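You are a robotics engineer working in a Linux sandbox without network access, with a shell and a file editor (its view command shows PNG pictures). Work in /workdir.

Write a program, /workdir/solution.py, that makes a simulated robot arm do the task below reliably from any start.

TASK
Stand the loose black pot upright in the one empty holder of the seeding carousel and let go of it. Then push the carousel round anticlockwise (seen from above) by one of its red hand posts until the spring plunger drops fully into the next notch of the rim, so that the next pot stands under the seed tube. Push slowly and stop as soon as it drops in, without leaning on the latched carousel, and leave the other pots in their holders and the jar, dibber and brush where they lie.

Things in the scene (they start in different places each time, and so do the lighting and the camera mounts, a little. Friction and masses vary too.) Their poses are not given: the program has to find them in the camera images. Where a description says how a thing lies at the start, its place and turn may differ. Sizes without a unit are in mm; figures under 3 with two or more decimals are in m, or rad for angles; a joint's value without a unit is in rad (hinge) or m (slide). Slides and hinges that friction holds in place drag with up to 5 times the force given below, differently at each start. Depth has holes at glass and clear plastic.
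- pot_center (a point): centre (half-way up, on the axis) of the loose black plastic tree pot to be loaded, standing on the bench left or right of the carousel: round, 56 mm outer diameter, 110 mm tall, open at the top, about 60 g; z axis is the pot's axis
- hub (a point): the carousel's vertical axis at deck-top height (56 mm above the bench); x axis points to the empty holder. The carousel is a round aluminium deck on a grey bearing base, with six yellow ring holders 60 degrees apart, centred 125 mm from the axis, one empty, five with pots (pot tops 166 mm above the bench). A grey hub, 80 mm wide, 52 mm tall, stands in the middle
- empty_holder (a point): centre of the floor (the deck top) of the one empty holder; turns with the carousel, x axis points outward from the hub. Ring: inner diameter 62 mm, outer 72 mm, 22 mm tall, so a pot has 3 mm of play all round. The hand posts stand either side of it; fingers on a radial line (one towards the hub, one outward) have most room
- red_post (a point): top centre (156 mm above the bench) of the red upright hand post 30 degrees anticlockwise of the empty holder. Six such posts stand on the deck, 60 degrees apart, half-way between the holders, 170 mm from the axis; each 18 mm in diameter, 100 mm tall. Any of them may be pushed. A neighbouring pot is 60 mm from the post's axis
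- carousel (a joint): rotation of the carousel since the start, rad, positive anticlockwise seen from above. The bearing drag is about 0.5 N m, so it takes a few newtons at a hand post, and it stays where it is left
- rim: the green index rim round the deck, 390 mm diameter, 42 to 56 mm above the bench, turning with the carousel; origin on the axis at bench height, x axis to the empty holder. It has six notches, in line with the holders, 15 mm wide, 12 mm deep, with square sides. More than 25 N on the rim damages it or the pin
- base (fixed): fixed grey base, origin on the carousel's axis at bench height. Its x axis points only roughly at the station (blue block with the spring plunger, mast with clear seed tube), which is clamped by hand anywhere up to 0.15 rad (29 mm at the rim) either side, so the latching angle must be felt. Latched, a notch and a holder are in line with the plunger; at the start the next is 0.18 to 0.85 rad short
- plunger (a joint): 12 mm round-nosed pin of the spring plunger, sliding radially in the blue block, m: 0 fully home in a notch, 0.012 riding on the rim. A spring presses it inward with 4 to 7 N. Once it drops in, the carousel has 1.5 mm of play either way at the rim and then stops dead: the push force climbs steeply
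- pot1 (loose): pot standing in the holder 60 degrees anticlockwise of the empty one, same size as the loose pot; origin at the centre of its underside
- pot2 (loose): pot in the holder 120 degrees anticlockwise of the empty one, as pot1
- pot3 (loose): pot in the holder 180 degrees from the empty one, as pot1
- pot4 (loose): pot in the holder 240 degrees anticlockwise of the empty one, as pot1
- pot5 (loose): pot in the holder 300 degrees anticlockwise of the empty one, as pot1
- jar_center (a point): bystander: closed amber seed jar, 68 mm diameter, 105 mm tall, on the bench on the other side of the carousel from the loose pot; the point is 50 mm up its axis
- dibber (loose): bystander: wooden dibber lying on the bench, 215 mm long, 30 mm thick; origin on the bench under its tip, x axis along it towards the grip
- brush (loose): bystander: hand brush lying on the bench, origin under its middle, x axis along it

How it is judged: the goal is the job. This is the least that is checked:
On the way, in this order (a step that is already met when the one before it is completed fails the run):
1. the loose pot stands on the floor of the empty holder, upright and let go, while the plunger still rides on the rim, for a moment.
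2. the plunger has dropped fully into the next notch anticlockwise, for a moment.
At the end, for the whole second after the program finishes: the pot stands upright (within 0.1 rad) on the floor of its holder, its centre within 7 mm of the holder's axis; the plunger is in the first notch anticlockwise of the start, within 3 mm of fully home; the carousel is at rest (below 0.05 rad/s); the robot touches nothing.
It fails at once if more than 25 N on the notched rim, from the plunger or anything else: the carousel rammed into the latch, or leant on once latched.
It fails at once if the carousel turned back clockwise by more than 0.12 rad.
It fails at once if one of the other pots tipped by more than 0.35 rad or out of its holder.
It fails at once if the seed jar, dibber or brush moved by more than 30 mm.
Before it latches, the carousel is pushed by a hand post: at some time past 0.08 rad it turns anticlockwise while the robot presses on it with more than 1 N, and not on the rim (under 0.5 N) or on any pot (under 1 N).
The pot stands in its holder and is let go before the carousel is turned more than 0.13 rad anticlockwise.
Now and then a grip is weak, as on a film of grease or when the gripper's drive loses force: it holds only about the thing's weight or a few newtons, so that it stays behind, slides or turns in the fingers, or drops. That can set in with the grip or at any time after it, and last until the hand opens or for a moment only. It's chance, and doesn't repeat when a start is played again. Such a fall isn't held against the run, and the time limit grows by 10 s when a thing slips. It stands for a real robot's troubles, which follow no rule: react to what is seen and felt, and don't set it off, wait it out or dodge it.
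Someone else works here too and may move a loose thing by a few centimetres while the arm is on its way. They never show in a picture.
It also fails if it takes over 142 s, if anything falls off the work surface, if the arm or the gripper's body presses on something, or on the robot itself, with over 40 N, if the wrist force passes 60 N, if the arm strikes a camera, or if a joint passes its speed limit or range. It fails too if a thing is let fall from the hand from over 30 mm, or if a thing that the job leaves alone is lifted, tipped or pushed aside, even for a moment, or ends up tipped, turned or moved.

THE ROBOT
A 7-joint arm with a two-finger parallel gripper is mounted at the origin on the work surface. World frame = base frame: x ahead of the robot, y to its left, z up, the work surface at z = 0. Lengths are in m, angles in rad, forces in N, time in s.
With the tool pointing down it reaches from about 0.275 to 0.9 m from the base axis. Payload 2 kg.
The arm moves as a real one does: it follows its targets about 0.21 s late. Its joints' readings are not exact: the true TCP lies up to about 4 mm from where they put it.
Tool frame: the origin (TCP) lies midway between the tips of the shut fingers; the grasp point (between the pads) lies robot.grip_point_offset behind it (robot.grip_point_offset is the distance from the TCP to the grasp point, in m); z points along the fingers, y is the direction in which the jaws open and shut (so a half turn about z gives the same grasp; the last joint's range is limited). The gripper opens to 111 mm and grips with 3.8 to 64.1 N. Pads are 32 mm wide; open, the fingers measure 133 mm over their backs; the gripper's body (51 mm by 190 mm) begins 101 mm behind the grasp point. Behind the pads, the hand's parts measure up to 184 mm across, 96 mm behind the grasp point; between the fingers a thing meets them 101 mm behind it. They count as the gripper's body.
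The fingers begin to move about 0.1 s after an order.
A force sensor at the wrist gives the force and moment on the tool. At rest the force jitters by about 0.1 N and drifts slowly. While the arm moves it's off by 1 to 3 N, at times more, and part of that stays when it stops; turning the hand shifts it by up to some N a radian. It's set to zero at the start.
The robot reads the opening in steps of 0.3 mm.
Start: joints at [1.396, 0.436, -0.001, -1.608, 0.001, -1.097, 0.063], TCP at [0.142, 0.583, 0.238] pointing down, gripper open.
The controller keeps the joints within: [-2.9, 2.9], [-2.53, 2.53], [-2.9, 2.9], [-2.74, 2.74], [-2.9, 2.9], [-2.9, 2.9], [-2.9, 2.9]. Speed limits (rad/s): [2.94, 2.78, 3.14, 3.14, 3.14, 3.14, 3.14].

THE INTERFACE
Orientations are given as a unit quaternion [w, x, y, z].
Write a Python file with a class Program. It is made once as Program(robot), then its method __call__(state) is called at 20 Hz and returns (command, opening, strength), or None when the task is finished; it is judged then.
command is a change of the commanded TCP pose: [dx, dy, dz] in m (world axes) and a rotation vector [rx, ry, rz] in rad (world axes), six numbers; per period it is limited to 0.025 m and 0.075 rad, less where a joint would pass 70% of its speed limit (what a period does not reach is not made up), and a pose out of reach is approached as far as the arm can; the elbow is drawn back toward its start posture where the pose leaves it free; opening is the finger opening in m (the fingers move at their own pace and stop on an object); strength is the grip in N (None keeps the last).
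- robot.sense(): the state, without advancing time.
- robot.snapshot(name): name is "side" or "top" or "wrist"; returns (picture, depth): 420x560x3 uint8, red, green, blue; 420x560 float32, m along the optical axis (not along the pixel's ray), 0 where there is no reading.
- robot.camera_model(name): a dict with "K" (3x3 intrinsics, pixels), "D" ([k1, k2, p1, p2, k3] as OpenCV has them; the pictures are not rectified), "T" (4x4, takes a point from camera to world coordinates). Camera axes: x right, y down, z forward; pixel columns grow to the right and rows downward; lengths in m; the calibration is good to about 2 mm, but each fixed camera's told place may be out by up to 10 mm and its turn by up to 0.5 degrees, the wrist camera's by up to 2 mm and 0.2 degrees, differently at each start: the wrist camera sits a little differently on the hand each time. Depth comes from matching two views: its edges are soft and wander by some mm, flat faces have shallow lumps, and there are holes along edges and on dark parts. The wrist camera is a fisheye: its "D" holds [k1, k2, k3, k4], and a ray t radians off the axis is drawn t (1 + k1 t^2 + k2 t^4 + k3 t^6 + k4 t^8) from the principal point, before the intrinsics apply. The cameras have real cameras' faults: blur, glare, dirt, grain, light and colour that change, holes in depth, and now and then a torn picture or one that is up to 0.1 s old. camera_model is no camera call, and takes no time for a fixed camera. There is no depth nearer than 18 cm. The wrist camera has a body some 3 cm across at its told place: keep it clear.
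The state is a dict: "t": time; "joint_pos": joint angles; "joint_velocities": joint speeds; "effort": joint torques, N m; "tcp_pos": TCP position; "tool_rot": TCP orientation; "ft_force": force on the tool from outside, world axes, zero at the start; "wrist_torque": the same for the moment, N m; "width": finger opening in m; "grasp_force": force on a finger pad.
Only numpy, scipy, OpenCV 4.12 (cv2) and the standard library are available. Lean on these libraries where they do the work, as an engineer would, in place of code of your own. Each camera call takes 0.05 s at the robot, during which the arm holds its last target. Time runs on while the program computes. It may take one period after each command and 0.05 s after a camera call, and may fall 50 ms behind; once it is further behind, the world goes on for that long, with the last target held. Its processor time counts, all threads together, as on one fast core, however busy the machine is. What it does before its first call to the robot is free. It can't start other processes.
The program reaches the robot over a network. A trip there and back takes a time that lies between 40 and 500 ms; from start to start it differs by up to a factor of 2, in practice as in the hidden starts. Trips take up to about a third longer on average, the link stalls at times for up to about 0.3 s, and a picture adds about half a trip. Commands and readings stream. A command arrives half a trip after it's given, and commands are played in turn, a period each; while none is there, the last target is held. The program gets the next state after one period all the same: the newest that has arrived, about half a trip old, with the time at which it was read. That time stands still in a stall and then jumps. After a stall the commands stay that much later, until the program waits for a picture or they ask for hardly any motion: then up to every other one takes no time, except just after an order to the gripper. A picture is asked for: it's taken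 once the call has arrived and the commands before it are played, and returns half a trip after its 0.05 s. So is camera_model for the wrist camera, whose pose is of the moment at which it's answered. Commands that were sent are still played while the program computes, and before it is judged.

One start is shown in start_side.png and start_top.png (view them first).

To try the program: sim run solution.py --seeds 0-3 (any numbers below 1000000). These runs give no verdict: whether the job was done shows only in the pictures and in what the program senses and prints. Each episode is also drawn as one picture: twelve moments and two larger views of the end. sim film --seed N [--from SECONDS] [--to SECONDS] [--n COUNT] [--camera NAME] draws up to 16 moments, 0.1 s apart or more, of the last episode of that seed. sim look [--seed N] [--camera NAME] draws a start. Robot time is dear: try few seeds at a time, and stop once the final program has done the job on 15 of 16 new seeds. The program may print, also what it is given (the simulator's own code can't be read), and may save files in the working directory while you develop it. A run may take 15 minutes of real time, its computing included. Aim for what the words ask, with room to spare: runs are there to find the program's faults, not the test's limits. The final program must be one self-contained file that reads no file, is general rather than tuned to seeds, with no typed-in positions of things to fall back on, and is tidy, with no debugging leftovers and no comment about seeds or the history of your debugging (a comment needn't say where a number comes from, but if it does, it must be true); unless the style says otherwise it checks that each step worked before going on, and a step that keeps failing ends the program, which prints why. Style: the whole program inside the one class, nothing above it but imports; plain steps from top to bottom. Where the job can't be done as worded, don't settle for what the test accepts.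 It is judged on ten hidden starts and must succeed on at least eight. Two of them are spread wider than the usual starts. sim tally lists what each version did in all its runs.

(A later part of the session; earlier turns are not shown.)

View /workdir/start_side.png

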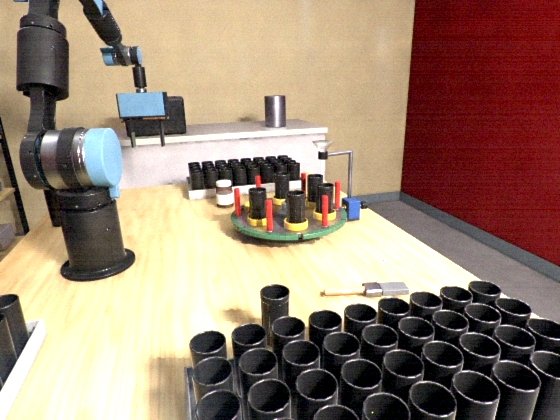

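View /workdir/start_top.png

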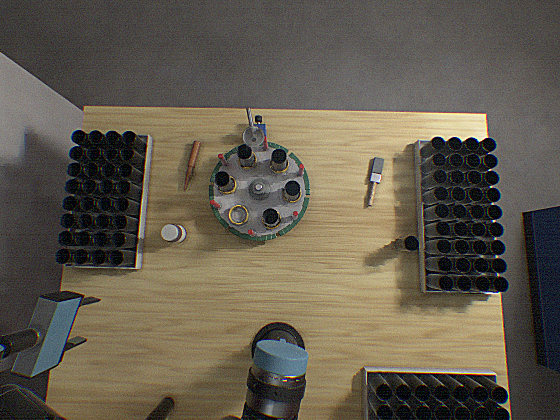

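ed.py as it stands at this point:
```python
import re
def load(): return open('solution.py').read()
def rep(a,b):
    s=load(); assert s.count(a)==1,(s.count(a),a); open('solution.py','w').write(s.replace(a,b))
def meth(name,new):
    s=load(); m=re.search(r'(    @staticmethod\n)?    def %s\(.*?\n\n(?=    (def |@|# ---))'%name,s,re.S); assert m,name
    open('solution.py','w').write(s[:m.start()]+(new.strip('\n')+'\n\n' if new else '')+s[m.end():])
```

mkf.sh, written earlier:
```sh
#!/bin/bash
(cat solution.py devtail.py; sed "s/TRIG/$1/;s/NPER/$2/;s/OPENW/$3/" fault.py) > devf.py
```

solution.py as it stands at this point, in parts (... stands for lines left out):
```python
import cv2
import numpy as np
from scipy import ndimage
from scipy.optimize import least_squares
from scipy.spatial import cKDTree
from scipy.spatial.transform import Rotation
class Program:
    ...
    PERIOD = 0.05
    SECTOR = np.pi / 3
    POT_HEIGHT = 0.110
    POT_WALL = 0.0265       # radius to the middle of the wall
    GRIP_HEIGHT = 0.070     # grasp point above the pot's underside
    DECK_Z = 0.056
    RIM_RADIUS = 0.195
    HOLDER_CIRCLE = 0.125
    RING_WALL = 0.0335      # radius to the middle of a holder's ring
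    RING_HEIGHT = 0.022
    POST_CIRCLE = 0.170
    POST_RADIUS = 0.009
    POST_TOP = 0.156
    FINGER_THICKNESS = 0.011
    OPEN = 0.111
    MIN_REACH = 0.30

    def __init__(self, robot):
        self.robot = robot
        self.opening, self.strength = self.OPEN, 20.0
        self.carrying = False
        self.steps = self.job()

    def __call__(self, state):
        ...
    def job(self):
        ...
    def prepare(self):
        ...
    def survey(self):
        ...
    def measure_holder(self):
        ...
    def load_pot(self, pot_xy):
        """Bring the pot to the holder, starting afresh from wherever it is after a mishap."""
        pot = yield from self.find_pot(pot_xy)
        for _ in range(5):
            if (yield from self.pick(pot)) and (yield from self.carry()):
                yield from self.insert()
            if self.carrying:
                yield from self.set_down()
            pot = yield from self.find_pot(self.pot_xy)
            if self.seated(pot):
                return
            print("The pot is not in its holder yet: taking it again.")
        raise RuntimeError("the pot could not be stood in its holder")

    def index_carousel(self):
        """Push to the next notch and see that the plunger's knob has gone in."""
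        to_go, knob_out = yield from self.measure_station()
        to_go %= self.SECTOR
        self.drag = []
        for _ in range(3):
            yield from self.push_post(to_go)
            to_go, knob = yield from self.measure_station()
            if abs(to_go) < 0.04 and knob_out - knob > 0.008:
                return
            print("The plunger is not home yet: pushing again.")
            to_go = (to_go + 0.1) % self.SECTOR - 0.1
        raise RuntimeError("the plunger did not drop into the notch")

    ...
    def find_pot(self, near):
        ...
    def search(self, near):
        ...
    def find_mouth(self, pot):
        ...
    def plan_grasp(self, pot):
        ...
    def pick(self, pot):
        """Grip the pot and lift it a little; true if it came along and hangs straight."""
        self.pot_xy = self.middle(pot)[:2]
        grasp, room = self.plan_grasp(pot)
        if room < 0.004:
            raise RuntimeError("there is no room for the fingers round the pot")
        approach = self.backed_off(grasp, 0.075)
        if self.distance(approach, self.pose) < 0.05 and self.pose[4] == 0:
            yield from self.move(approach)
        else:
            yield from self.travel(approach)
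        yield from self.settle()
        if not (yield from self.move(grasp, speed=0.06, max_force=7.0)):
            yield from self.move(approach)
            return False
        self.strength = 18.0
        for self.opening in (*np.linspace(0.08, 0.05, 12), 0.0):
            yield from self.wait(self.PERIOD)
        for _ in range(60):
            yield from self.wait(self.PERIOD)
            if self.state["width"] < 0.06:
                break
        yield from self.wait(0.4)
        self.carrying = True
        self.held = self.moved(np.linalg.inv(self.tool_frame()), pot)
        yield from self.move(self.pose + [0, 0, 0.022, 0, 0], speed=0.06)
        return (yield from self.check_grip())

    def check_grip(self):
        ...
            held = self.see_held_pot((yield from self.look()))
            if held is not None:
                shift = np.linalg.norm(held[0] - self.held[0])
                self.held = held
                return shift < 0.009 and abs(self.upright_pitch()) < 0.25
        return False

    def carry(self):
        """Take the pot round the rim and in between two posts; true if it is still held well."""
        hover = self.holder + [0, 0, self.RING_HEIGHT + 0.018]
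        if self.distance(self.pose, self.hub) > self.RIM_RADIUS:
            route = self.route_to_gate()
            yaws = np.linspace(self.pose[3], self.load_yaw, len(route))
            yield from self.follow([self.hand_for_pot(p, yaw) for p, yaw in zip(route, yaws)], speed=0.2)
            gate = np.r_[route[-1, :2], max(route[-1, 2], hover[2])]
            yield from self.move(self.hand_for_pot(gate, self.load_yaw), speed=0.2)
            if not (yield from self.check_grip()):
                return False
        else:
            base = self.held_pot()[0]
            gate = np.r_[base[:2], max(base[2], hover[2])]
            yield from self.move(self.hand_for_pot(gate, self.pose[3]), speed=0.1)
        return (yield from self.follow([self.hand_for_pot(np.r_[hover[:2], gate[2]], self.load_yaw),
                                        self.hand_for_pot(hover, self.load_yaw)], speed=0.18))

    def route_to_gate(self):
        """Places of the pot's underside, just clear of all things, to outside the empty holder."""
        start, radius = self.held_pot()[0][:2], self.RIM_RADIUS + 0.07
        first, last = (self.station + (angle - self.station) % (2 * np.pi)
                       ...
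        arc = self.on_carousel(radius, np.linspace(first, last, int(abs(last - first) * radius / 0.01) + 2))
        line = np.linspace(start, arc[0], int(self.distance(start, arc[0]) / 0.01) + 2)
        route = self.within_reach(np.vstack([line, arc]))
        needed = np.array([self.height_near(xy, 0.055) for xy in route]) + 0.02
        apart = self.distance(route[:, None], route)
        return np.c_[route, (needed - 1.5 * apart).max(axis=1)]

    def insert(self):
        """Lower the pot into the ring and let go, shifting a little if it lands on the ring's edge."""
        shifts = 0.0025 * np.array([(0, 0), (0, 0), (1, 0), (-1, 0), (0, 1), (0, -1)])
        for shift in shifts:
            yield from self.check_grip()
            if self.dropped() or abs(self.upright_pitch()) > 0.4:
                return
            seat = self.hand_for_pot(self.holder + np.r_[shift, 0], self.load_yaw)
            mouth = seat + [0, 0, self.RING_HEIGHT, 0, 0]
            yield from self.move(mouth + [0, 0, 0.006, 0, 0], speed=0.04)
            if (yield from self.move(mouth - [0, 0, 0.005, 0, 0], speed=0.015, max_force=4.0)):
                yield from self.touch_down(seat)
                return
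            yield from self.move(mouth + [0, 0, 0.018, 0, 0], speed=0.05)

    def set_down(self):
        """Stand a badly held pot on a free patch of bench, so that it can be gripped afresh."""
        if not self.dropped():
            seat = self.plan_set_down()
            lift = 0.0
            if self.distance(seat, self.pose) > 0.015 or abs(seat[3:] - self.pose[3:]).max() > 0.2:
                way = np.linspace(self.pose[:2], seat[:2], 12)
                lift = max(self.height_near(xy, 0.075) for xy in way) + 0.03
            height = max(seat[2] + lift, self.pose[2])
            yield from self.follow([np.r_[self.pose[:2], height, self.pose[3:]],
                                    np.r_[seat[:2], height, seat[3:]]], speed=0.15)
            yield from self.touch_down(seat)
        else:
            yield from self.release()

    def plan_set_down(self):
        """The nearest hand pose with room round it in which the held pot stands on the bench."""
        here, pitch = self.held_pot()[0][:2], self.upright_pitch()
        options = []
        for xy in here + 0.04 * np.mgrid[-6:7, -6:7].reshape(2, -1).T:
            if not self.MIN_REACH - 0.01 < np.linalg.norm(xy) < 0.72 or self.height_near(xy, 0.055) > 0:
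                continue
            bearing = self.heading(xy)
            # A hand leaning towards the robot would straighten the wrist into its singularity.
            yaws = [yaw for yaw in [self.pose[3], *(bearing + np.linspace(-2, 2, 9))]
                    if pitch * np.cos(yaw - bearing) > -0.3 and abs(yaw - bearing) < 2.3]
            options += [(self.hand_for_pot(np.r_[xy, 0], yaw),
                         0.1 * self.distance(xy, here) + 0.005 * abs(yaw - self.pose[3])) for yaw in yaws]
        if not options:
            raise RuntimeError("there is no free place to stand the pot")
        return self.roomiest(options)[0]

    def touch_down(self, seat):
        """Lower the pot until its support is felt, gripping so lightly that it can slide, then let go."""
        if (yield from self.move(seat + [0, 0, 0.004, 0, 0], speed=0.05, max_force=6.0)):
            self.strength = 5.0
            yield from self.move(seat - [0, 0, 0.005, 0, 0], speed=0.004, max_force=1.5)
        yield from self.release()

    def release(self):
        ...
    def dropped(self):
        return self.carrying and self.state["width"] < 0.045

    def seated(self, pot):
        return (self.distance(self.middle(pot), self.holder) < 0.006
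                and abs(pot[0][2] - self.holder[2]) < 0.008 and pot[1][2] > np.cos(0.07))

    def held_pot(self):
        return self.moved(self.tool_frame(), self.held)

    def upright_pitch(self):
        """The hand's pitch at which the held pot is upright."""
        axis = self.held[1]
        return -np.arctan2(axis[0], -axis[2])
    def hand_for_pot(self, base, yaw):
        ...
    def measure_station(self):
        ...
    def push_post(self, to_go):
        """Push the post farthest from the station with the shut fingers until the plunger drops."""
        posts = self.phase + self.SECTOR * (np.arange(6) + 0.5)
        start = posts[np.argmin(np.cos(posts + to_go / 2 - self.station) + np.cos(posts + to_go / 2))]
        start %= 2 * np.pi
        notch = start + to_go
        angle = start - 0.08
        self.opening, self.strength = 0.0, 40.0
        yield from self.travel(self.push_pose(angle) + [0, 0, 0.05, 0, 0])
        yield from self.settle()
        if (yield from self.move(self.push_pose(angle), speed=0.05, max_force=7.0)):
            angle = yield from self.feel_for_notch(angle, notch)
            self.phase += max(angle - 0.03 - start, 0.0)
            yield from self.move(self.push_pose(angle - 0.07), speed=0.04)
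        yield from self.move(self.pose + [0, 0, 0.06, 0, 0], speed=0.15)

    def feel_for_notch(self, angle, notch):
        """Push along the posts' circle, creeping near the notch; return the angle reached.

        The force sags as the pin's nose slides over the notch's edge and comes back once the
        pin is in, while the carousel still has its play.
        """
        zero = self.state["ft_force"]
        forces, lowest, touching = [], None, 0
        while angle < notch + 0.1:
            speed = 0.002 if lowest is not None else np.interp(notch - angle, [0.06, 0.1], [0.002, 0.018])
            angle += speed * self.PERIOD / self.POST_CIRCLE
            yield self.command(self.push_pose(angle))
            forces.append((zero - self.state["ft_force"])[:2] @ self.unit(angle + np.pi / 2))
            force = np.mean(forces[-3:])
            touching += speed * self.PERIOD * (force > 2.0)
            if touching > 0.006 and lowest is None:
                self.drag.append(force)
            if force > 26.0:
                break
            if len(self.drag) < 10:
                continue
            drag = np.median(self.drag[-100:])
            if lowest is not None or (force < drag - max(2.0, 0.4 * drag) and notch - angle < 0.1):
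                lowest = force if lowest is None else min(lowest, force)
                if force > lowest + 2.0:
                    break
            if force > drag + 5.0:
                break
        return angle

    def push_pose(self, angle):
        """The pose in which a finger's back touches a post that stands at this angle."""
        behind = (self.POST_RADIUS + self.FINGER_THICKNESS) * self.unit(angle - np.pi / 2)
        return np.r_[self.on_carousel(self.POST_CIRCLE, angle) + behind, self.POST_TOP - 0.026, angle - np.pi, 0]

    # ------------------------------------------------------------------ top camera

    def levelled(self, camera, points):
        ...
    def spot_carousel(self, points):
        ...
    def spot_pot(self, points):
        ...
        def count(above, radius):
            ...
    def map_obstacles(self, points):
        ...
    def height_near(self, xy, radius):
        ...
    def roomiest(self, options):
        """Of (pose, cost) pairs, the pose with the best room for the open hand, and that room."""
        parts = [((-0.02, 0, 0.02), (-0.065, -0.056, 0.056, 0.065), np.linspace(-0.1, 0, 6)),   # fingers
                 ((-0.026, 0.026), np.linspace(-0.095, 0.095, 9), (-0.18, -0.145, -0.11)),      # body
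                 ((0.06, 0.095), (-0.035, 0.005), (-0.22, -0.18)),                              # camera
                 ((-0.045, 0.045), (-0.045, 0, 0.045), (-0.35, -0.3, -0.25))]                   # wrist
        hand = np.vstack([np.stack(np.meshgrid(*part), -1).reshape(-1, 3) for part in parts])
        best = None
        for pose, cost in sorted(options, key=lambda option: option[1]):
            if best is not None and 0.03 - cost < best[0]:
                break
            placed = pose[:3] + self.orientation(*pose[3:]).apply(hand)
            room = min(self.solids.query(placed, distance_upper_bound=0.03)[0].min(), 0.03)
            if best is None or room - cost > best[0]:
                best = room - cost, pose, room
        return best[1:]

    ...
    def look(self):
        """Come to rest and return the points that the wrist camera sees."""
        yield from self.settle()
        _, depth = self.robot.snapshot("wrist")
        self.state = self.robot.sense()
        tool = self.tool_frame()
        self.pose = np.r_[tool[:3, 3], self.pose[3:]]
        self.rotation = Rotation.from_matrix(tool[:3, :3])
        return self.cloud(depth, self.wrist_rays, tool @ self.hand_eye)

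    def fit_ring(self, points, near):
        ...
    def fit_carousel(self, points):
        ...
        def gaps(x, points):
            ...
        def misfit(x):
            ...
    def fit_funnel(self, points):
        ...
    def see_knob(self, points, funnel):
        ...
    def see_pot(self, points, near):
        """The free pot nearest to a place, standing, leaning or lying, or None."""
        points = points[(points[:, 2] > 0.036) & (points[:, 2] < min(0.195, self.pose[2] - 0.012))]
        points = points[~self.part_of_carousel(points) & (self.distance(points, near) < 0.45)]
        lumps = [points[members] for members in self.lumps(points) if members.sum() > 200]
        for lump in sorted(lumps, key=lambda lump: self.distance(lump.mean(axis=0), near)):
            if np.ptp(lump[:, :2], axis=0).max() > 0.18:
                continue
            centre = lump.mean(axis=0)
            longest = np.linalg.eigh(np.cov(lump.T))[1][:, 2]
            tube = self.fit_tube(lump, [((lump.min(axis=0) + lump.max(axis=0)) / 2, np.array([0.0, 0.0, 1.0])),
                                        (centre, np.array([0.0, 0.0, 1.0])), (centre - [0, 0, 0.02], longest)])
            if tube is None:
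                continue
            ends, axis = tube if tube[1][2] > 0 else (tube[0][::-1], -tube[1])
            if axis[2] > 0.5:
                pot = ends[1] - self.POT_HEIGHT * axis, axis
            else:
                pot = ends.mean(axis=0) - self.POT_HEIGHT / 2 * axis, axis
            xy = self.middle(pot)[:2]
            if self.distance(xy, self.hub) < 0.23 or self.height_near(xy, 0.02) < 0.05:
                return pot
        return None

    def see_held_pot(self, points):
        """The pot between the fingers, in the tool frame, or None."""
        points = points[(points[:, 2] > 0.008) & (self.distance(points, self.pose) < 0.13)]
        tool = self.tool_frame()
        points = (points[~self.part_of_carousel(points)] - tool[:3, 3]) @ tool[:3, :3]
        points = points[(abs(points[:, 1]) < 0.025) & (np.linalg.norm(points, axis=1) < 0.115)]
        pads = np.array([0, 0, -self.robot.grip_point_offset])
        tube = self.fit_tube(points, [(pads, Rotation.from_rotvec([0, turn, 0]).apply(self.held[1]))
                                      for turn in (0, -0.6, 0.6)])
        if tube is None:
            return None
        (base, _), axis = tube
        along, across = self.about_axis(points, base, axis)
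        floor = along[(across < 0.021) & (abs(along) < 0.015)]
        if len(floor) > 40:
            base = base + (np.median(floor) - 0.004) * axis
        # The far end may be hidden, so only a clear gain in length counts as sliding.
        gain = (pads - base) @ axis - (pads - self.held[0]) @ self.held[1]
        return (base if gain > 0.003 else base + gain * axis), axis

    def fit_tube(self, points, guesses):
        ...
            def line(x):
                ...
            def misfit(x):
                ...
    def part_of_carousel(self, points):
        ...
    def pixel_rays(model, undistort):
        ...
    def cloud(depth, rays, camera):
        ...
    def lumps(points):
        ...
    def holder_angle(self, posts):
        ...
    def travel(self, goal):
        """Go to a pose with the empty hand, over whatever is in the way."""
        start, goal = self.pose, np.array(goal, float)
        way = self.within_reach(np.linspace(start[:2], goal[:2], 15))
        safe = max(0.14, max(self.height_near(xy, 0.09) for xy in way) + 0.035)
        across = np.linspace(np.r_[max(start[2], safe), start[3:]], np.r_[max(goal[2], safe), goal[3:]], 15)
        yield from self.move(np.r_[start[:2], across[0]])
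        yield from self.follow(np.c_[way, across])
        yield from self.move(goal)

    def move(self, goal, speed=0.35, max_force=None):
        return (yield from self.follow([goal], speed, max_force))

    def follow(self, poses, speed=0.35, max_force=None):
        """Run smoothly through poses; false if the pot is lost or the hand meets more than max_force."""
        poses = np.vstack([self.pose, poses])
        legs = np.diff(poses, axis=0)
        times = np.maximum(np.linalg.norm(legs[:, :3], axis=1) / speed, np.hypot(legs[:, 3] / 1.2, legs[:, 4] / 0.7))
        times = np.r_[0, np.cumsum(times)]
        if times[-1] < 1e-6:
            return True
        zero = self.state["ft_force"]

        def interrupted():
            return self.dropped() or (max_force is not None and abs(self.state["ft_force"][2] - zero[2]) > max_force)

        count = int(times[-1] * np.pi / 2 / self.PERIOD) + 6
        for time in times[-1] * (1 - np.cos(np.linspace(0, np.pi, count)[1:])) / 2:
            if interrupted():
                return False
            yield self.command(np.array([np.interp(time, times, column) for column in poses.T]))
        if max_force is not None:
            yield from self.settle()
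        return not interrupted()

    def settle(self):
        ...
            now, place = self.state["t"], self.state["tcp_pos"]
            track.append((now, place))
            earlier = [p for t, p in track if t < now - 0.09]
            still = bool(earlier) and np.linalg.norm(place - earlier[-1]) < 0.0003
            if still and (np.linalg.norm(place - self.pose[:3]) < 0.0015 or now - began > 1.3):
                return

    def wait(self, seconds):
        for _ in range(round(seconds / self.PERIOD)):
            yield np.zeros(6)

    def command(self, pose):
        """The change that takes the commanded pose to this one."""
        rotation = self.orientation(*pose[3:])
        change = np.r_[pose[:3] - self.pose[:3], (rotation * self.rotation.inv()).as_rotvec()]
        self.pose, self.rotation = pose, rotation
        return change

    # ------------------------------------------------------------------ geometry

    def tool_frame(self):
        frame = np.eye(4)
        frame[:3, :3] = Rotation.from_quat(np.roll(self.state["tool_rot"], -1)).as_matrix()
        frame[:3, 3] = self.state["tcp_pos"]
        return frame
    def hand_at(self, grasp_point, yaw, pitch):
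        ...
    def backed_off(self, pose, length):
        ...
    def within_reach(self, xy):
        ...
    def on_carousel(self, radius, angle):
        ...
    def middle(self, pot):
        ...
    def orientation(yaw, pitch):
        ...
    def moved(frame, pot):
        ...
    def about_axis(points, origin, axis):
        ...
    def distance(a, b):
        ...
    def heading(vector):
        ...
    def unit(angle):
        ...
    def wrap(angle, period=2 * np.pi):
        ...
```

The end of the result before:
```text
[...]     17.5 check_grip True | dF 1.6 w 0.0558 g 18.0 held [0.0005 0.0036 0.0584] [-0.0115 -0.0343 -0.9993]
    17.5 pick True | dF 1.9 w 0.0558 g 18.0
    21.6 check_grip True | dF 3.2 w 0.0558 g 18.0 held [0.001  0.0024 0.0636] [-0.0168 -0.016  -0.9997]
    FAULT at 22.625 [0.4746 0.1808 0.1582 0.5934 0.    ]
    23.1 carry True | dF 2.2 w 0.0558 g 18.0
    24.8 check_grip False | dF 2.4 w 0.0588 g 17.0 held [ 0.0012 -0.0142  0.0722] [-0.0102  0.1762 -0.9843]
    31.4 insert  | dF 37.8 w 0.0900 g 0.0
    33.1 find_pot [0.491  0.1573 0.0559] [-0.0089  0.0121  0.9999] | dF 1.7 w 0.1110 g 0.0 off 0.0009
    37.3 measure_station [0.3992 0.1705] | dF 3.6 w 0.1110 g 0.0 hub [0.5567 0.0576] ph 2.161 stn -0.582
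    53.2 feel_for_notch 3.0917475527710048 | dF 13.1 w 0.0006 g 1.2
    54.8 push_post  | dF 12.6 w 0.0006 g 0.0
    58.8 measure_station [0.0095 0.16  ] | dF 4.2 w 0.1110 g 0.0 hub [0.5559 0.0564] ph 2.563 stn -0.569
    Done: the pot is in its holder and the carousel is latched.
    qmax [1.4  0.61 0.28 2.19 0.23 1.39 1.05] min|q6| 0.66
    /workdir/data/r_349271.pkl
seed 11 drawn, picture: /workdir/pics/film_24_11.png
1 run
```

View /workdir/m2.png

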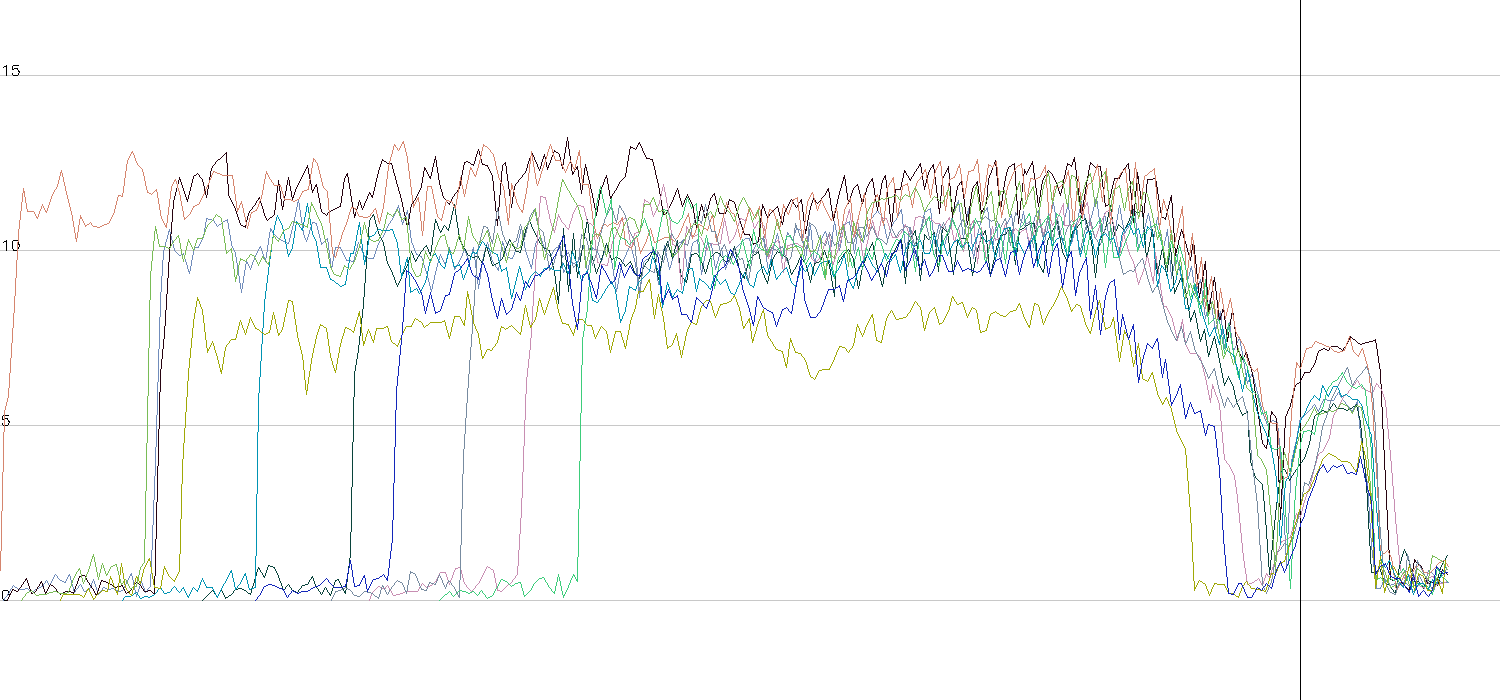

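```bash
cd /workdir; sim film --seed 13 --from 26 --to 66 --n 16 --camera side; sim film --seed 14 --from 23 --to 60 --n 16 --camera side
```

```text
picture: /workdir/pics/part_0_13.png
picture: /workdir/pics/part_1_14.png
```

View /workdir/pics/part_0_13.png

View /workdir/pics/part_1_14.png

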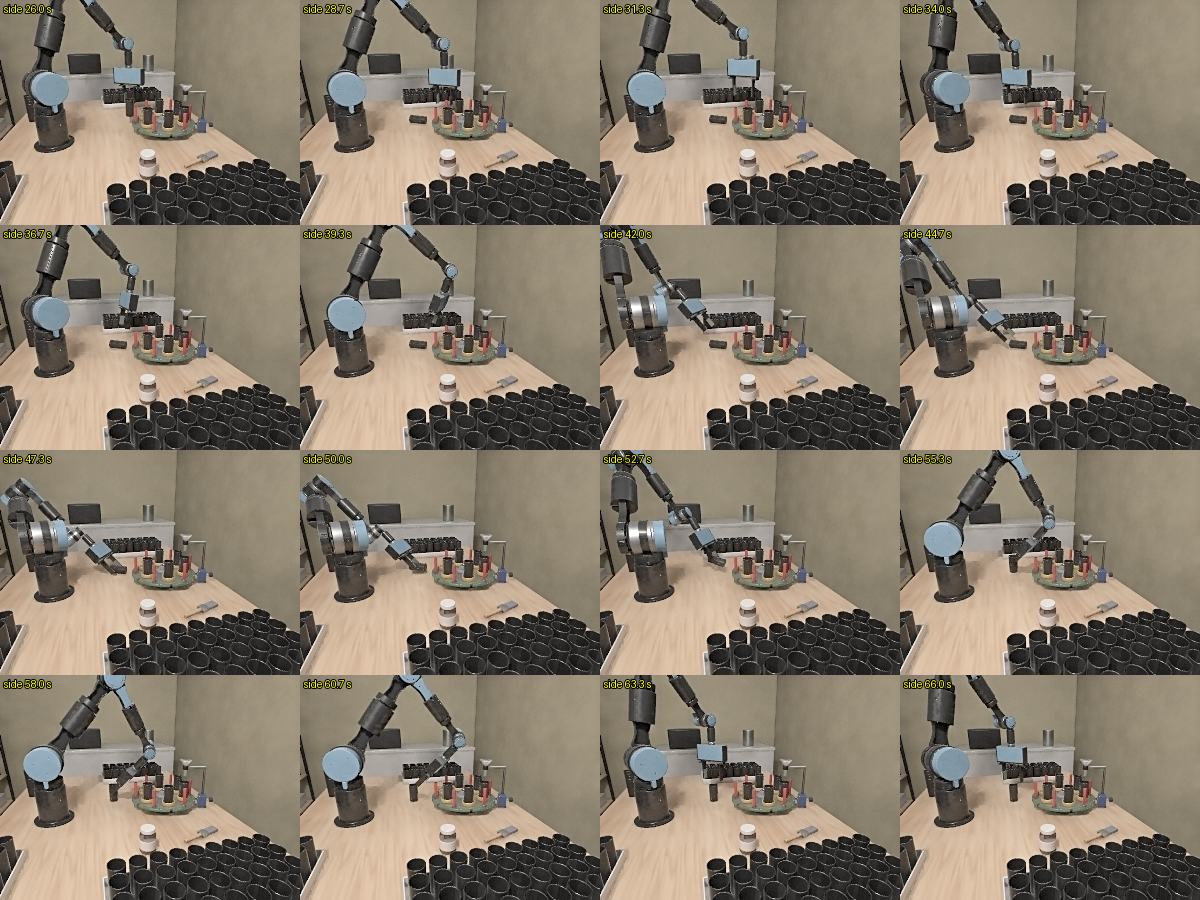

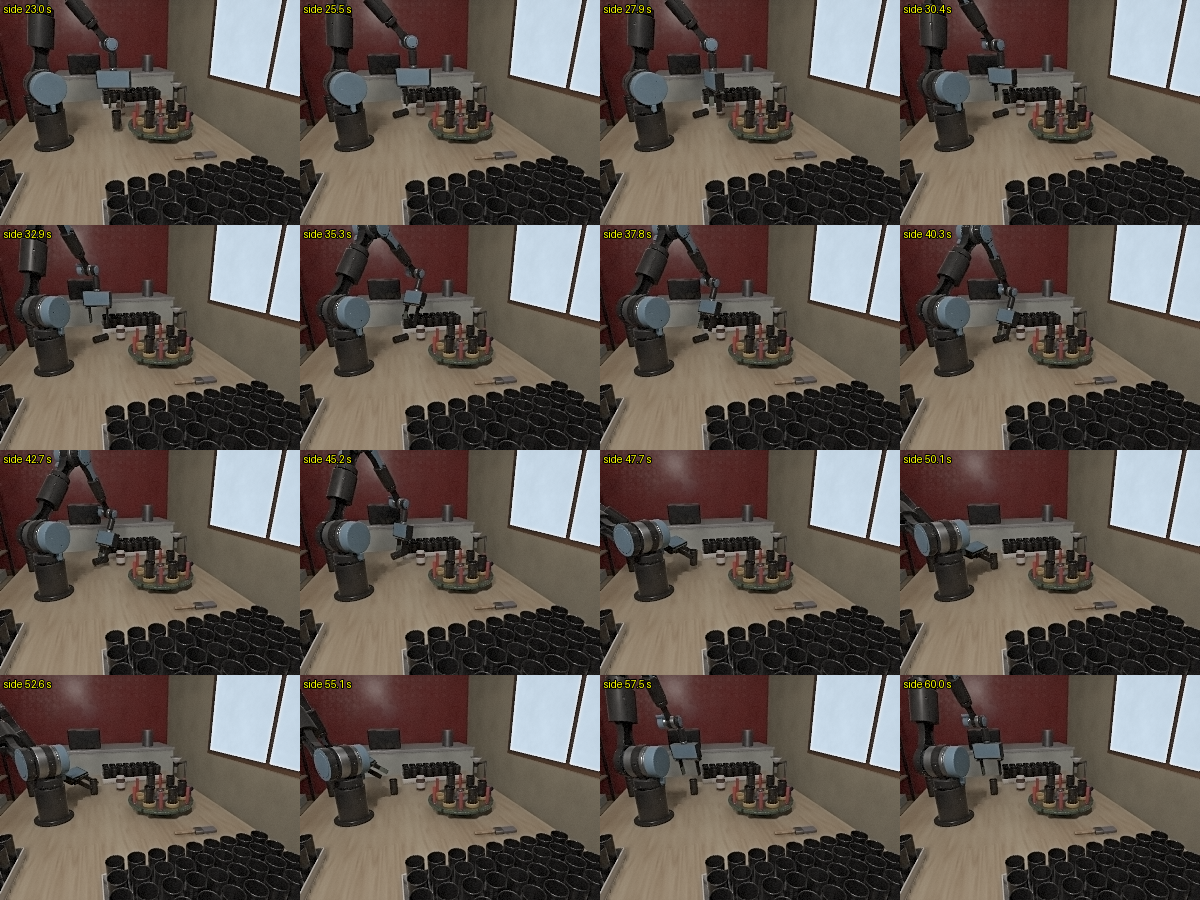

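```bash
cd /workdir; python3 - <<'E'
from ed import *
rep('''    OPEN = 0.111
''','''    OPEN = 0.111
    FIRM_GRIP = 18.0
    LIGHT_GRIP = 5.0        # holds the pot, but lets it slide when it meets something
''')
rep("self.OPEN, 20.0","self.OPEN, self.FIRM_GRIP"); rep("self.strength = 18.0","self.strength = self.FIRM_GRIP"); rep("self.strength = 5.0","self.strength = self.LIGHT_GRIP")
rep('''is felt, gripping so lightly that it can slide, then''','''is felt, then''')
meth('carry','''
    def carry(self):
        """Take the pot round the rim and in between two posts; true if it is still held well."""
        if self.distance(self.pose, self.hub) > self.RIM_RADIUS:
            route = self.route_to_gate()
            yaws = np.linspace(self.pose[3], self.load_yaw, len(route))
            poses = [self.hand_for_pot(base, yaw) for base, yaw in zip(route, yaws)]
            arrived = yield from self.follow(poses, speed=0.2, min_grip=self.LIGHT_GRIP)
            if not ((yield from self.check_grip()) and arrived):
                return False
        base = self.held_pot()[0]
        hover = self.holder + [0, 0, self.RING_HEIGHT + 0.02]
        height = max(base[2], hover[2] + 0.01)
        return (yield from self.follow([self.hand_for_pot(np.r_[base[:2], height], self.pose[3]),
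                                        self.hand_for_pot(np.r_[hover[:2], height], self.load_yaw),
                                        self.hand_for_pot(hover, self.load_yaw)], speed=0.18))
''')
meth('insert','''
    def insert(self):
        """Lower the pot into the ring and let go, shifting a little if it lands on the ring's edge."""
        ring_top = self.holder[2] + self.RING_HEIGHT
        for shift in 0.0025 * np.array([(0, 0), (0, 0), (1, 0), (-1, 0), (0, 1), (0, -1)]):
            steady = yield from self.check_grip()
            if not steady and self.held_pot()[0][2] < ring_top + 0.012:
                yield from self.move(self.pose + [0, 0, ring_top + 0.02 - self.held_pot()[0][2], 0, 0], speed=0.05)
                yield from self.check_grip()
            if self.dropped() or abs(self.upright_pitch()) > 0.4:
                return
            seat = self.hand_for_pot(self.holder + np.r_[shift, 0], self.load_yaw)
            mouth = seat + [0, 0, self.RING_HEIGHT, 0, 0]
            yield from self.move(mouth + [0, 0, 0.006, 0, 0], speed=0.04)
            self.strength = self.LIGHT_GRIP
            if (yield from self.move(mouth - [0, 0, 0.005, 0, 0], speed=0.015, max_force=3.0)):
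                yield from self.touch_down(seat)
                return
            yield from self.settle()
            base, axis = self.held_pot()
            self.hold((np.r_[base[:2], max(base[2], ring_top)], axis))
            self.strength = self.FIRM_GRIP
            yield from self.move(mouth + [0, 0, 0.02, 0, 0], speed=0.05)
''')
rep('''        self.held = self.moved(np.linalg.inv(self.tool_frame()), pot)
''','''        self.hold(pot)
''')
rep('''    def held_pot(self):
''','''    def hold(self, pot):
        """Note how the pot, given in the world frame, sits in the hand."""
        self.held = self.moved(np.linalg.inv(self.tool_frame()), pot)

    def held_pot(self):
''')
meth('set_down','''
    def set_down(self):
        """Stand a badly held pot on a free patch of bench, so that it can be gripped afresh."""
        if self.dropped():
            yield from self.release()
            return
        seat = self.plan_set_down()
        turning = abs(seat[3:] - self.pose[3:]).max() > 0.3
        lift = 0.01
        if turning or self.distance(seat, self.pose) > 0.025:
            way = np.linspace(self.pose[:2], seat[:2], 12)
            lift = max(self.height_near(xy, 0.15 if turning else 0.06) for xy in way) + 0.03
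        height = max(seat[2] + lift, self.pose[2])
        yield from self.move(np.r_[self.pose[:2], height, self.pose[3:]], speed=0.2)
        yield from self.move(np.r_[seat[:2], height, seat[3:]], speed=0.2)
        yield from self.arrive()
        yield from self.move(seat + [0, 0, min(0.03, height - seat[2]), 0, 0], speed=0.2)
        yield from self.touch_down(seat)
''')
rep('''            # A hand leaning towards the robot would straighten the wrist into its singularity.
''','''            # A hand leaning towards the robot would straighten the wrist into its singularity.
''')
rep("pitch * np.cos(yaw - bearing) > -0.3 and abs(yaw - bearing) < 2.3","pitch * np.cos(yaw - bearing) > 0.5 * abs(pitch) - 0.4 and abs(yaw - bearing) < 2.3")
rep('''            yield from self.travel(approach)
        yield from self.settle()
''','''            yield from self.travel(approach)
        yield from self.arrive()
''')
rep('''        best = None
        for pose, cost in sorted(''','''        options = [(pose, cost + 0.15 * max(0, self.MIN_REACH - np.linalg.norm(self.backed_off(pose, 0.35)[:2])))
                   for pose, cost in options]
        best = None
        for pose, cost in sorted(''')
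rep('''the best room for the open hand, and that room."""''','''the best room for the open hand, and that room.

        Poses that bring the wrist close to the robot's base cost extra.
        """''')
rep('''        self.state = self.robot.sense()
        tool = self.tool_frame()
        self.pose = np.r_[tool[:3, 3], self.pose[3:]]
        self.rotation = Rotation.from_matrix(tool[:3, :3])
        return self.cloud(depth, self.wrist_rays, tool @ self.hand_eye)
''','''        self.state = self.robot.sense()
        self.adopt_measured_pose()
        return self.cloud(depth, self.wrist_rays, self.tool_frame() @ self.hand_eye)
''')
rep('''    def wait(self, seconds):
''','''    def arrive(self):
        """Come to rest and make up any motion that the arm lost to its speed limits."""
        goal = self.pose
        yield from self.settle()
        self.adopt_measured_pose()
        turn = (self.orientation(*goal[3:]) * self.rotation.inv()).magnitude()
        if np.linalg.norm(goal - self.pose) > 0.002 or turn > 0.02:
            yield from self.move(goal, speed=0.05)
            yield from self.settle()

    def adopt_measured_pose(self):
        tool = self.tool_frame()
        self.pose = np.r_[tool[:3, 3], self.pose[3:]]
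        self.rotation = Rotation.from_matrix(tool[:3, :3])

    def wait(self, seconds):
''')
meth('command','''
    def command(self, pose):
        """The change that takes the commanded pose to this one, within the turn allowed per period."""
        turn = (self.orientation(*pose[3:]) * self.rotation.inv()).as_rotvec()
        turn /= max(np.linalg.norm(turn) / 0.07, 1.0)
        change = np.r_[pose[:3] - self.pose[:3], turn]
        self.pose, self.rotation = pose, Rotation.from_rotvec(turn) * self.rotation
        return change
''')
rep('''    def follow(self, poses, speed=0.35, max_force=None):
        """Run smoothly through poses; false if the pot is lost or the hand meets more than max_force."""''','''    def follow(self, poses, speed=0.35, max_force=None, min_grip=None):
        """Run smoothly through poses; false if the pot is lost, the grip fades or the hand lands on something."""''')
rep('''            return self.dropped() or (max_force is not None and abs(self.state["ft_force"][2] - zero[2]) > max_force)
''','''            return (self.dropped()
                    or min_grip is not None and self.state["grasp_force"] < min_grip
                    or max_force is not None and abs(self.state["ft_force"][2] - zero[2]) > max_force)
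''')
rep('''        safe = max(0.14, max(''','''        lowest = 0.2 if max(abs(start[4]), abs(goal[4])) > 0.5 else 0.14
        safe = max(lowest, max(''')
rep("(base if gain > 0.003 else base + gain * axis), axis","(base if gain > (0.003 if len(floor) > 40 else 0.008) else base + gain * axis), axis")
rep('''            if np.ptp(lump[:, :2], axis=0).max() > 0.18:
                continue
''','''            if np.ptp(lump[:, :2], axis=0).max() > 0.15:
                unmapped = self.ground_plan.query(lump[:, :2], distance_upper_bound=0.01)[0] > 0.01
                lump = lump[unmapped & (self.distance(lump, near) < 0.1)]
                if len(lump) < 200:
                    continue
''')
meth('feel_for_notch','''
    def feel_for_notch(self, angle, notch):
        """Push along the posts' circle, creeping near the notch; return the angle reached.

        The force sags as the pin's nose slides over the notch's edge and comes back once the
        pin is in, while the carousel still has its play. A force well above the drag also ends the push.
        """
        zero = self.state["ft_force"]
        forces, sag, pushed = [], None, 0.0
        while angle < notch + 0.1:
            speed = np.interp(notch - angle, [0.06, 0.1], [0.002, 0.018])
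            angle += speed * self.PERIOD / self.POST_CIRCLE
            yield self.command(self.push_pose(angle))
            forces.append((zero - self.state["ft_force"])[:2] @ self.unit(angle + np.pi / 2))
            force = np.mean(forces[-3:])
            pushed += speed * self.PERIOD * (force > 2.5)
            turning = pushed > 0.006
            if turning and sag is None:
                self.drag.append(force)
            if force > 26.0:
                break
            if len(self.drag) < 10:
                continue
            drag = np.median(self.drag[-100:])
            if sag is not None:
                sag = min(sag, force)
            elif turning and notch - angle < 0.06 and force < drag - np.clip(0.4 * drag, 2.0, 5.0):
                sag = force
            if force > (drag + 4.5 if sag is None else sag + 2.0):
                break
        return angle
''')
rep('''            if self.seated(pot):
''','''            if self.seated(pot):
                print(f"The pot stands {1000 * self.distance(self.middle(pot), self.holder):.1f} mm from the holder's axis.")
''')
rep('''knob_out - knob > 0.008:
''','''knob_out - knob > 0.008:
                print(f"The plunger has gone in by {1000 * (knob_out - knob):.0f} mm.")
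''')
E
./mkf.sh "dh<.03" 8 .06; sim run devf.py --seeds 11
./mkf.sh "dh<.065" 8 .06; sim run devf.py --seeds 15
# a holder misjudged by 5 mm and a first push cut short
(cat solution.py devtail.py; cat <<'E'
Dev=Program
class Program(Dev):
    n=0
    def insert(s):
        s.holder=s.holder+[.0048,0,0]; yield from super().insert(); s.holder=s.holder-[.0048,0,0]
    def feel_for_notch(s,a,n):
        s.n+=1
        return (yield from super().feel_for_notch(a,n-.115 if s.n==1 else n))
E
) > devg.py; sim run devg.py --seeds 16
```

```text
seed 11: ran (110.62 s, 0.5 s of it while the program computed)
  peaks (forces smoothed over 0.04 s; joint_speed as a share of its limit): {'wrist_N': 35.52, 'joint_speed': 0.27}
  printed:
    0.0 survey [0.4839 0.3037]  hub [0.558 0.062] ph 2.164 stn -0.557
    6.7 measure_holder  | dF 4.1 w 0.1110 g 0.0 hub [0.5589 0.0535] ph 2.157 stn -0.557 holder [0.4909 0.1589 0.0554]
    10.1 find_pot [ 0.4854  0.2977 -0.0004] [ 0.0021 -0.0176  0.9998] | dF 2.6 w 0.1110 g 0.0 off 0.1380
    17.6 check_grip True | dF 2.0 w 0.0558 g 18.0 held [0.     0.0029 0.0581] [-0.0123 -0.0255 -0.9996]
    17.6 pick True | dF 2.0 w 0.0558 g 18.0
    20.6 check_grip True | dF 2.2 w 0.0558 g 18.0 held [-0.0003  0.0018  0.0582] [-0.0087 -0.0078 -0.9999]
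    FAULT at 22.2417 [0.4744 0.1835 0.1656 0.5934 0.    ]
    22.9 carry True | dF 2.3 w 0.0597 g 0.0
    24.8 check_grip False | dF 35.8 w 0.0612 g 20.7 held [-0.0038 -0.0243  0.066 ] [ 0.0236  0.315  -0.9488]
    30.3 check_grip True | dF 7.2 w 0.0636 g 16.7 held [-0.0038 -0.0288  0.0645] [ 0.0137  0.3699 -0.929 ]
    34.3 check_grip True | dF 4.1 w 0.0621 g 16.9 held [-0.004  -0.0274  0.065 ] [ 0.0164  0.3567 -0.9341]
    39.7 check_grip True | dF 1.0 w 0.0639 g 16.7 held [-0.0068 -0.0273  0.0627] [ 0.04    0.3561 -0.9336]
    43.8 check_grip True | dF 3.6 w 0.0615 g 16.9 held [-0.0068 -0.0239  0.0639] [ 0.0416  0.3152 -0.9481]
    49.2 check_grip True | dF 1.7 w 0.0624 g 16.8 held [-0.0095 -0.0228  0.0617] [ 0.0767  0.3019 -0.9503]
    52.5 insert  | dF 35.9 w 0.0630 g 17.1
    58.6 set_down  | dF 37.5 w 0.0900 g 0.0
    60.3 find_pot [ 0.4192  0.3003 -0.0002] [ 0.0091 -0.0157  0.9998] | dF 1.5 w 0.1110 g 0.0 off 0.1575
    The pot is not in its holder yet: taking it again.
    67.7 check_grip True | dF 0.9 w 0.0558 g 18.0 held [0.0018 0.0035 0.0581] [-0.0196 -0.0322 -0.9993]
    67.7 pick True | dF 1.9 w 0.0558 g 18.0
    69.6 check_grip True | dF 1.4 w 0.0558 g 18.0 held [0.0015 0.0028 0.0582] [-0.0163 -0.025  -0.9996]
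    71.9 carry True | dF 2.3 w 0.0558 g 18.0
    73.3 check_grip True | dF 1.4 w 0.0558 g 18.0 held [0.0011 0.0033 0.0582] [-0.0106 -0.0303 -0.9995]
    81.3 insert  | dF 9.6 w 0.0900 g 0.0
    83.0 find_pot [0.489  0.1616 0.056 ] [ 0.0002 -0.0075  1.    ] | dF 2.3 w 0.1110 g 0.0 off 0.0029
    The pot stands 2.9 mm from the holder's axis.
    87.2 measure_station [0.3999 0.17  ] | dF 3.9 w 0.1110 g 0.0 hub [0.5571 0.0576] ph 2.158 stn -0.583
    103.6 feel_for_notch 3.0911156241082396 | dF 12.5 w 0.0006 g 1.1
    105.2 push_post  | dF 12.6 w 0.0006 g 0.0
    109.1 measure_station [0.0097 0.1603] | dF 3.3 w 0.1110 g 0.0 hub [0.5561 0.0567] ph 2.558 stn -0.574
    The plunger has gone in by 10 mm.
    Done: the pot is in its holder and the carousel is latched.
    qmax [1.4  0.61 0.28 2.19 0.23 1.39 1.05] min|q6| 0.52
    /workdir/data/r_349271.pkl
seed 11 drawn, picture: /workdir/pics/film_25_11.png
1 run
seed 15: ran (59.71 s, 1.07 s of it while the program computed)
  peaks (forces smoothed over 0.04 s; joint_speed as a share of its limit): {'wrist_N': 58.74, 'joint_speed': 0.35}
  printed:
    0.0 survey [ 0.515  -0.4005]  hub [ 0.634 -0.01 ] ph 2.295 stn -0.496
    7.0 measure_holder  | dF 3.1 w 0.1110 g 0.0 hub [ 0.6203 -0.0126] ph 2.296 stn -0.496 holder [0.5386 0.0816 0.0592]
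    11.2 find_pot [ 0.5045 -0.3924  0.0031] [-0.0112 -0.0048  0.9999] | dF 3.0 w 0.1110 g 0.0 off 0.4755
    18.6 check_grip True | dF 1.4 w 0.0558 g 17.9 held [-0.0003  0.0016  0.0585] [ 0.0025 -0.0417 -0.9991]
    18.6 pick True | dF 2.7 w 0.0558 g 17.9
    25.1 check_grip True | dF 1.1 w 0.0558 g 17.9 held [-0.0001  0.0016  0.0585] [ 0.0009 -0.0412 -0.9992]
    FAULT at 26.5583 [0.4975 0.1274 0.1698 0.7245 0.    ]
    27.5 carry True | dF 55.9 w 0.0603 g 25.6
    28.9 check_grip False | dF 57.2 w 0.0006 g 0.0 held [-0.0178 -0.006   0.057 ] [ 0.0951  0.0342 -0.9949]
    28.9 insert  | dF 57.2 w 0.0006 g 0.0
    30.8 set_down  | dF 1.6 w 0.0900 g 0.0
    43.6 search [[0.4732 0.2097 0.0302]
     [0.2178 0.9753 0.0379]] | dF 3.2 w 0.1110 g 0.0
    Stopped: the pot is nowhere to be seen.
    qmax [1.4  0.69 0.26 2.33 0.12 1.33 1.51] min|q6| 0.48
    /workdir/data/r_354104.pkl
seed 15 drawn, picture: /workdir/pics/film_26_15.png
1 run
seed 16: ran (79.13 s, 0.37 s of it while the program computed)
  peaks (forces smoothed over 0.04 s; joint_speed as a share of its limit): {'wrist_N': 10.36, 'joint_speed': 0.25}; upsets: ['pot was moved 20 mm at 10.0 s']
  printed:
    0.0 survey [ 0.5019 -0.3676]  hub [0.586 0.026] ph 2.549 stn -0.019
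    8.0 measure_holder  | dF 3.4 w 0.1110 g 0.0 hub [0.5901 0.0236] ph 2.543 stn -0.019 holder [0.4869 0.0951 0.0572]
    12.6 find_pot [ 0.5213 -0.368   0.0021] [-0.0193 -0.0041  0.9998] | dF 3.4 w 0.1110 g 0.0 off 0.4645
    21.2 check_grip True | dF 1.2 w 0.0558 g 18.0 held [0.0006 0.0028 0.0578] [-0.0031 -0.0359 -0.9993]
    21.2 pick True | dF 3.3 w 0.0558 g 18.0
    28.0 check_grip True | dF 1.4 w 0.0558 g 18.0 held [0.0003 0.0008 0.0578] [ 0.0018 -0.0102 -0.9999]
    30.3 carry True | dF 3.5 w 0.0558 g 18.0
    32.2 check_grip True | dF 2.0 w 0.0558 g 18.0 held [0.0009 0.0025 0.0578] [-0.009  -0.0333 -0.9994]
    41.0 insert  | dF 9.5 w 0.0900 g 0.0
    43.0 find_pot [0.4914 0.0953 0.0584] [-0.0218  0.0018  0.9998] | dF 1.8 w 0.1110 g 0.0 off 0.0034
    The pot stands 3.4 mm from the holder's axis.
    47.3 measure_station [-0.4933  0.17  ] | dF 3.9 w 0.1110 g 0.0 hub [0.5882 0.0249] ph 2.548 stn -0.040
    71.7 feel_for_notch 3.6105898581120512 | dF 10.6 w 0.0006 g 3.2
    73.2 push_post  | dF 10.4 w 0.0006 g 0.0
    77.6 measure_station [0.0169 0.1592] | dF 4.1 w 0.1110 g 0.0 hub [0.587  0.0251] ph 3.086 stn -0.039
    The plunger has gone in by 11 mm.
    Done: the pot is in its holder and the carousel is latched.
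    qmax [1.4  0.69 0.28 2.4  0.11 1.46 1.61] min|q6| 0.44
    /workdir/data/r_352467.pkl
seed 16 drawn, picture: /workdir/pics/film_27_16.png
1 run
```

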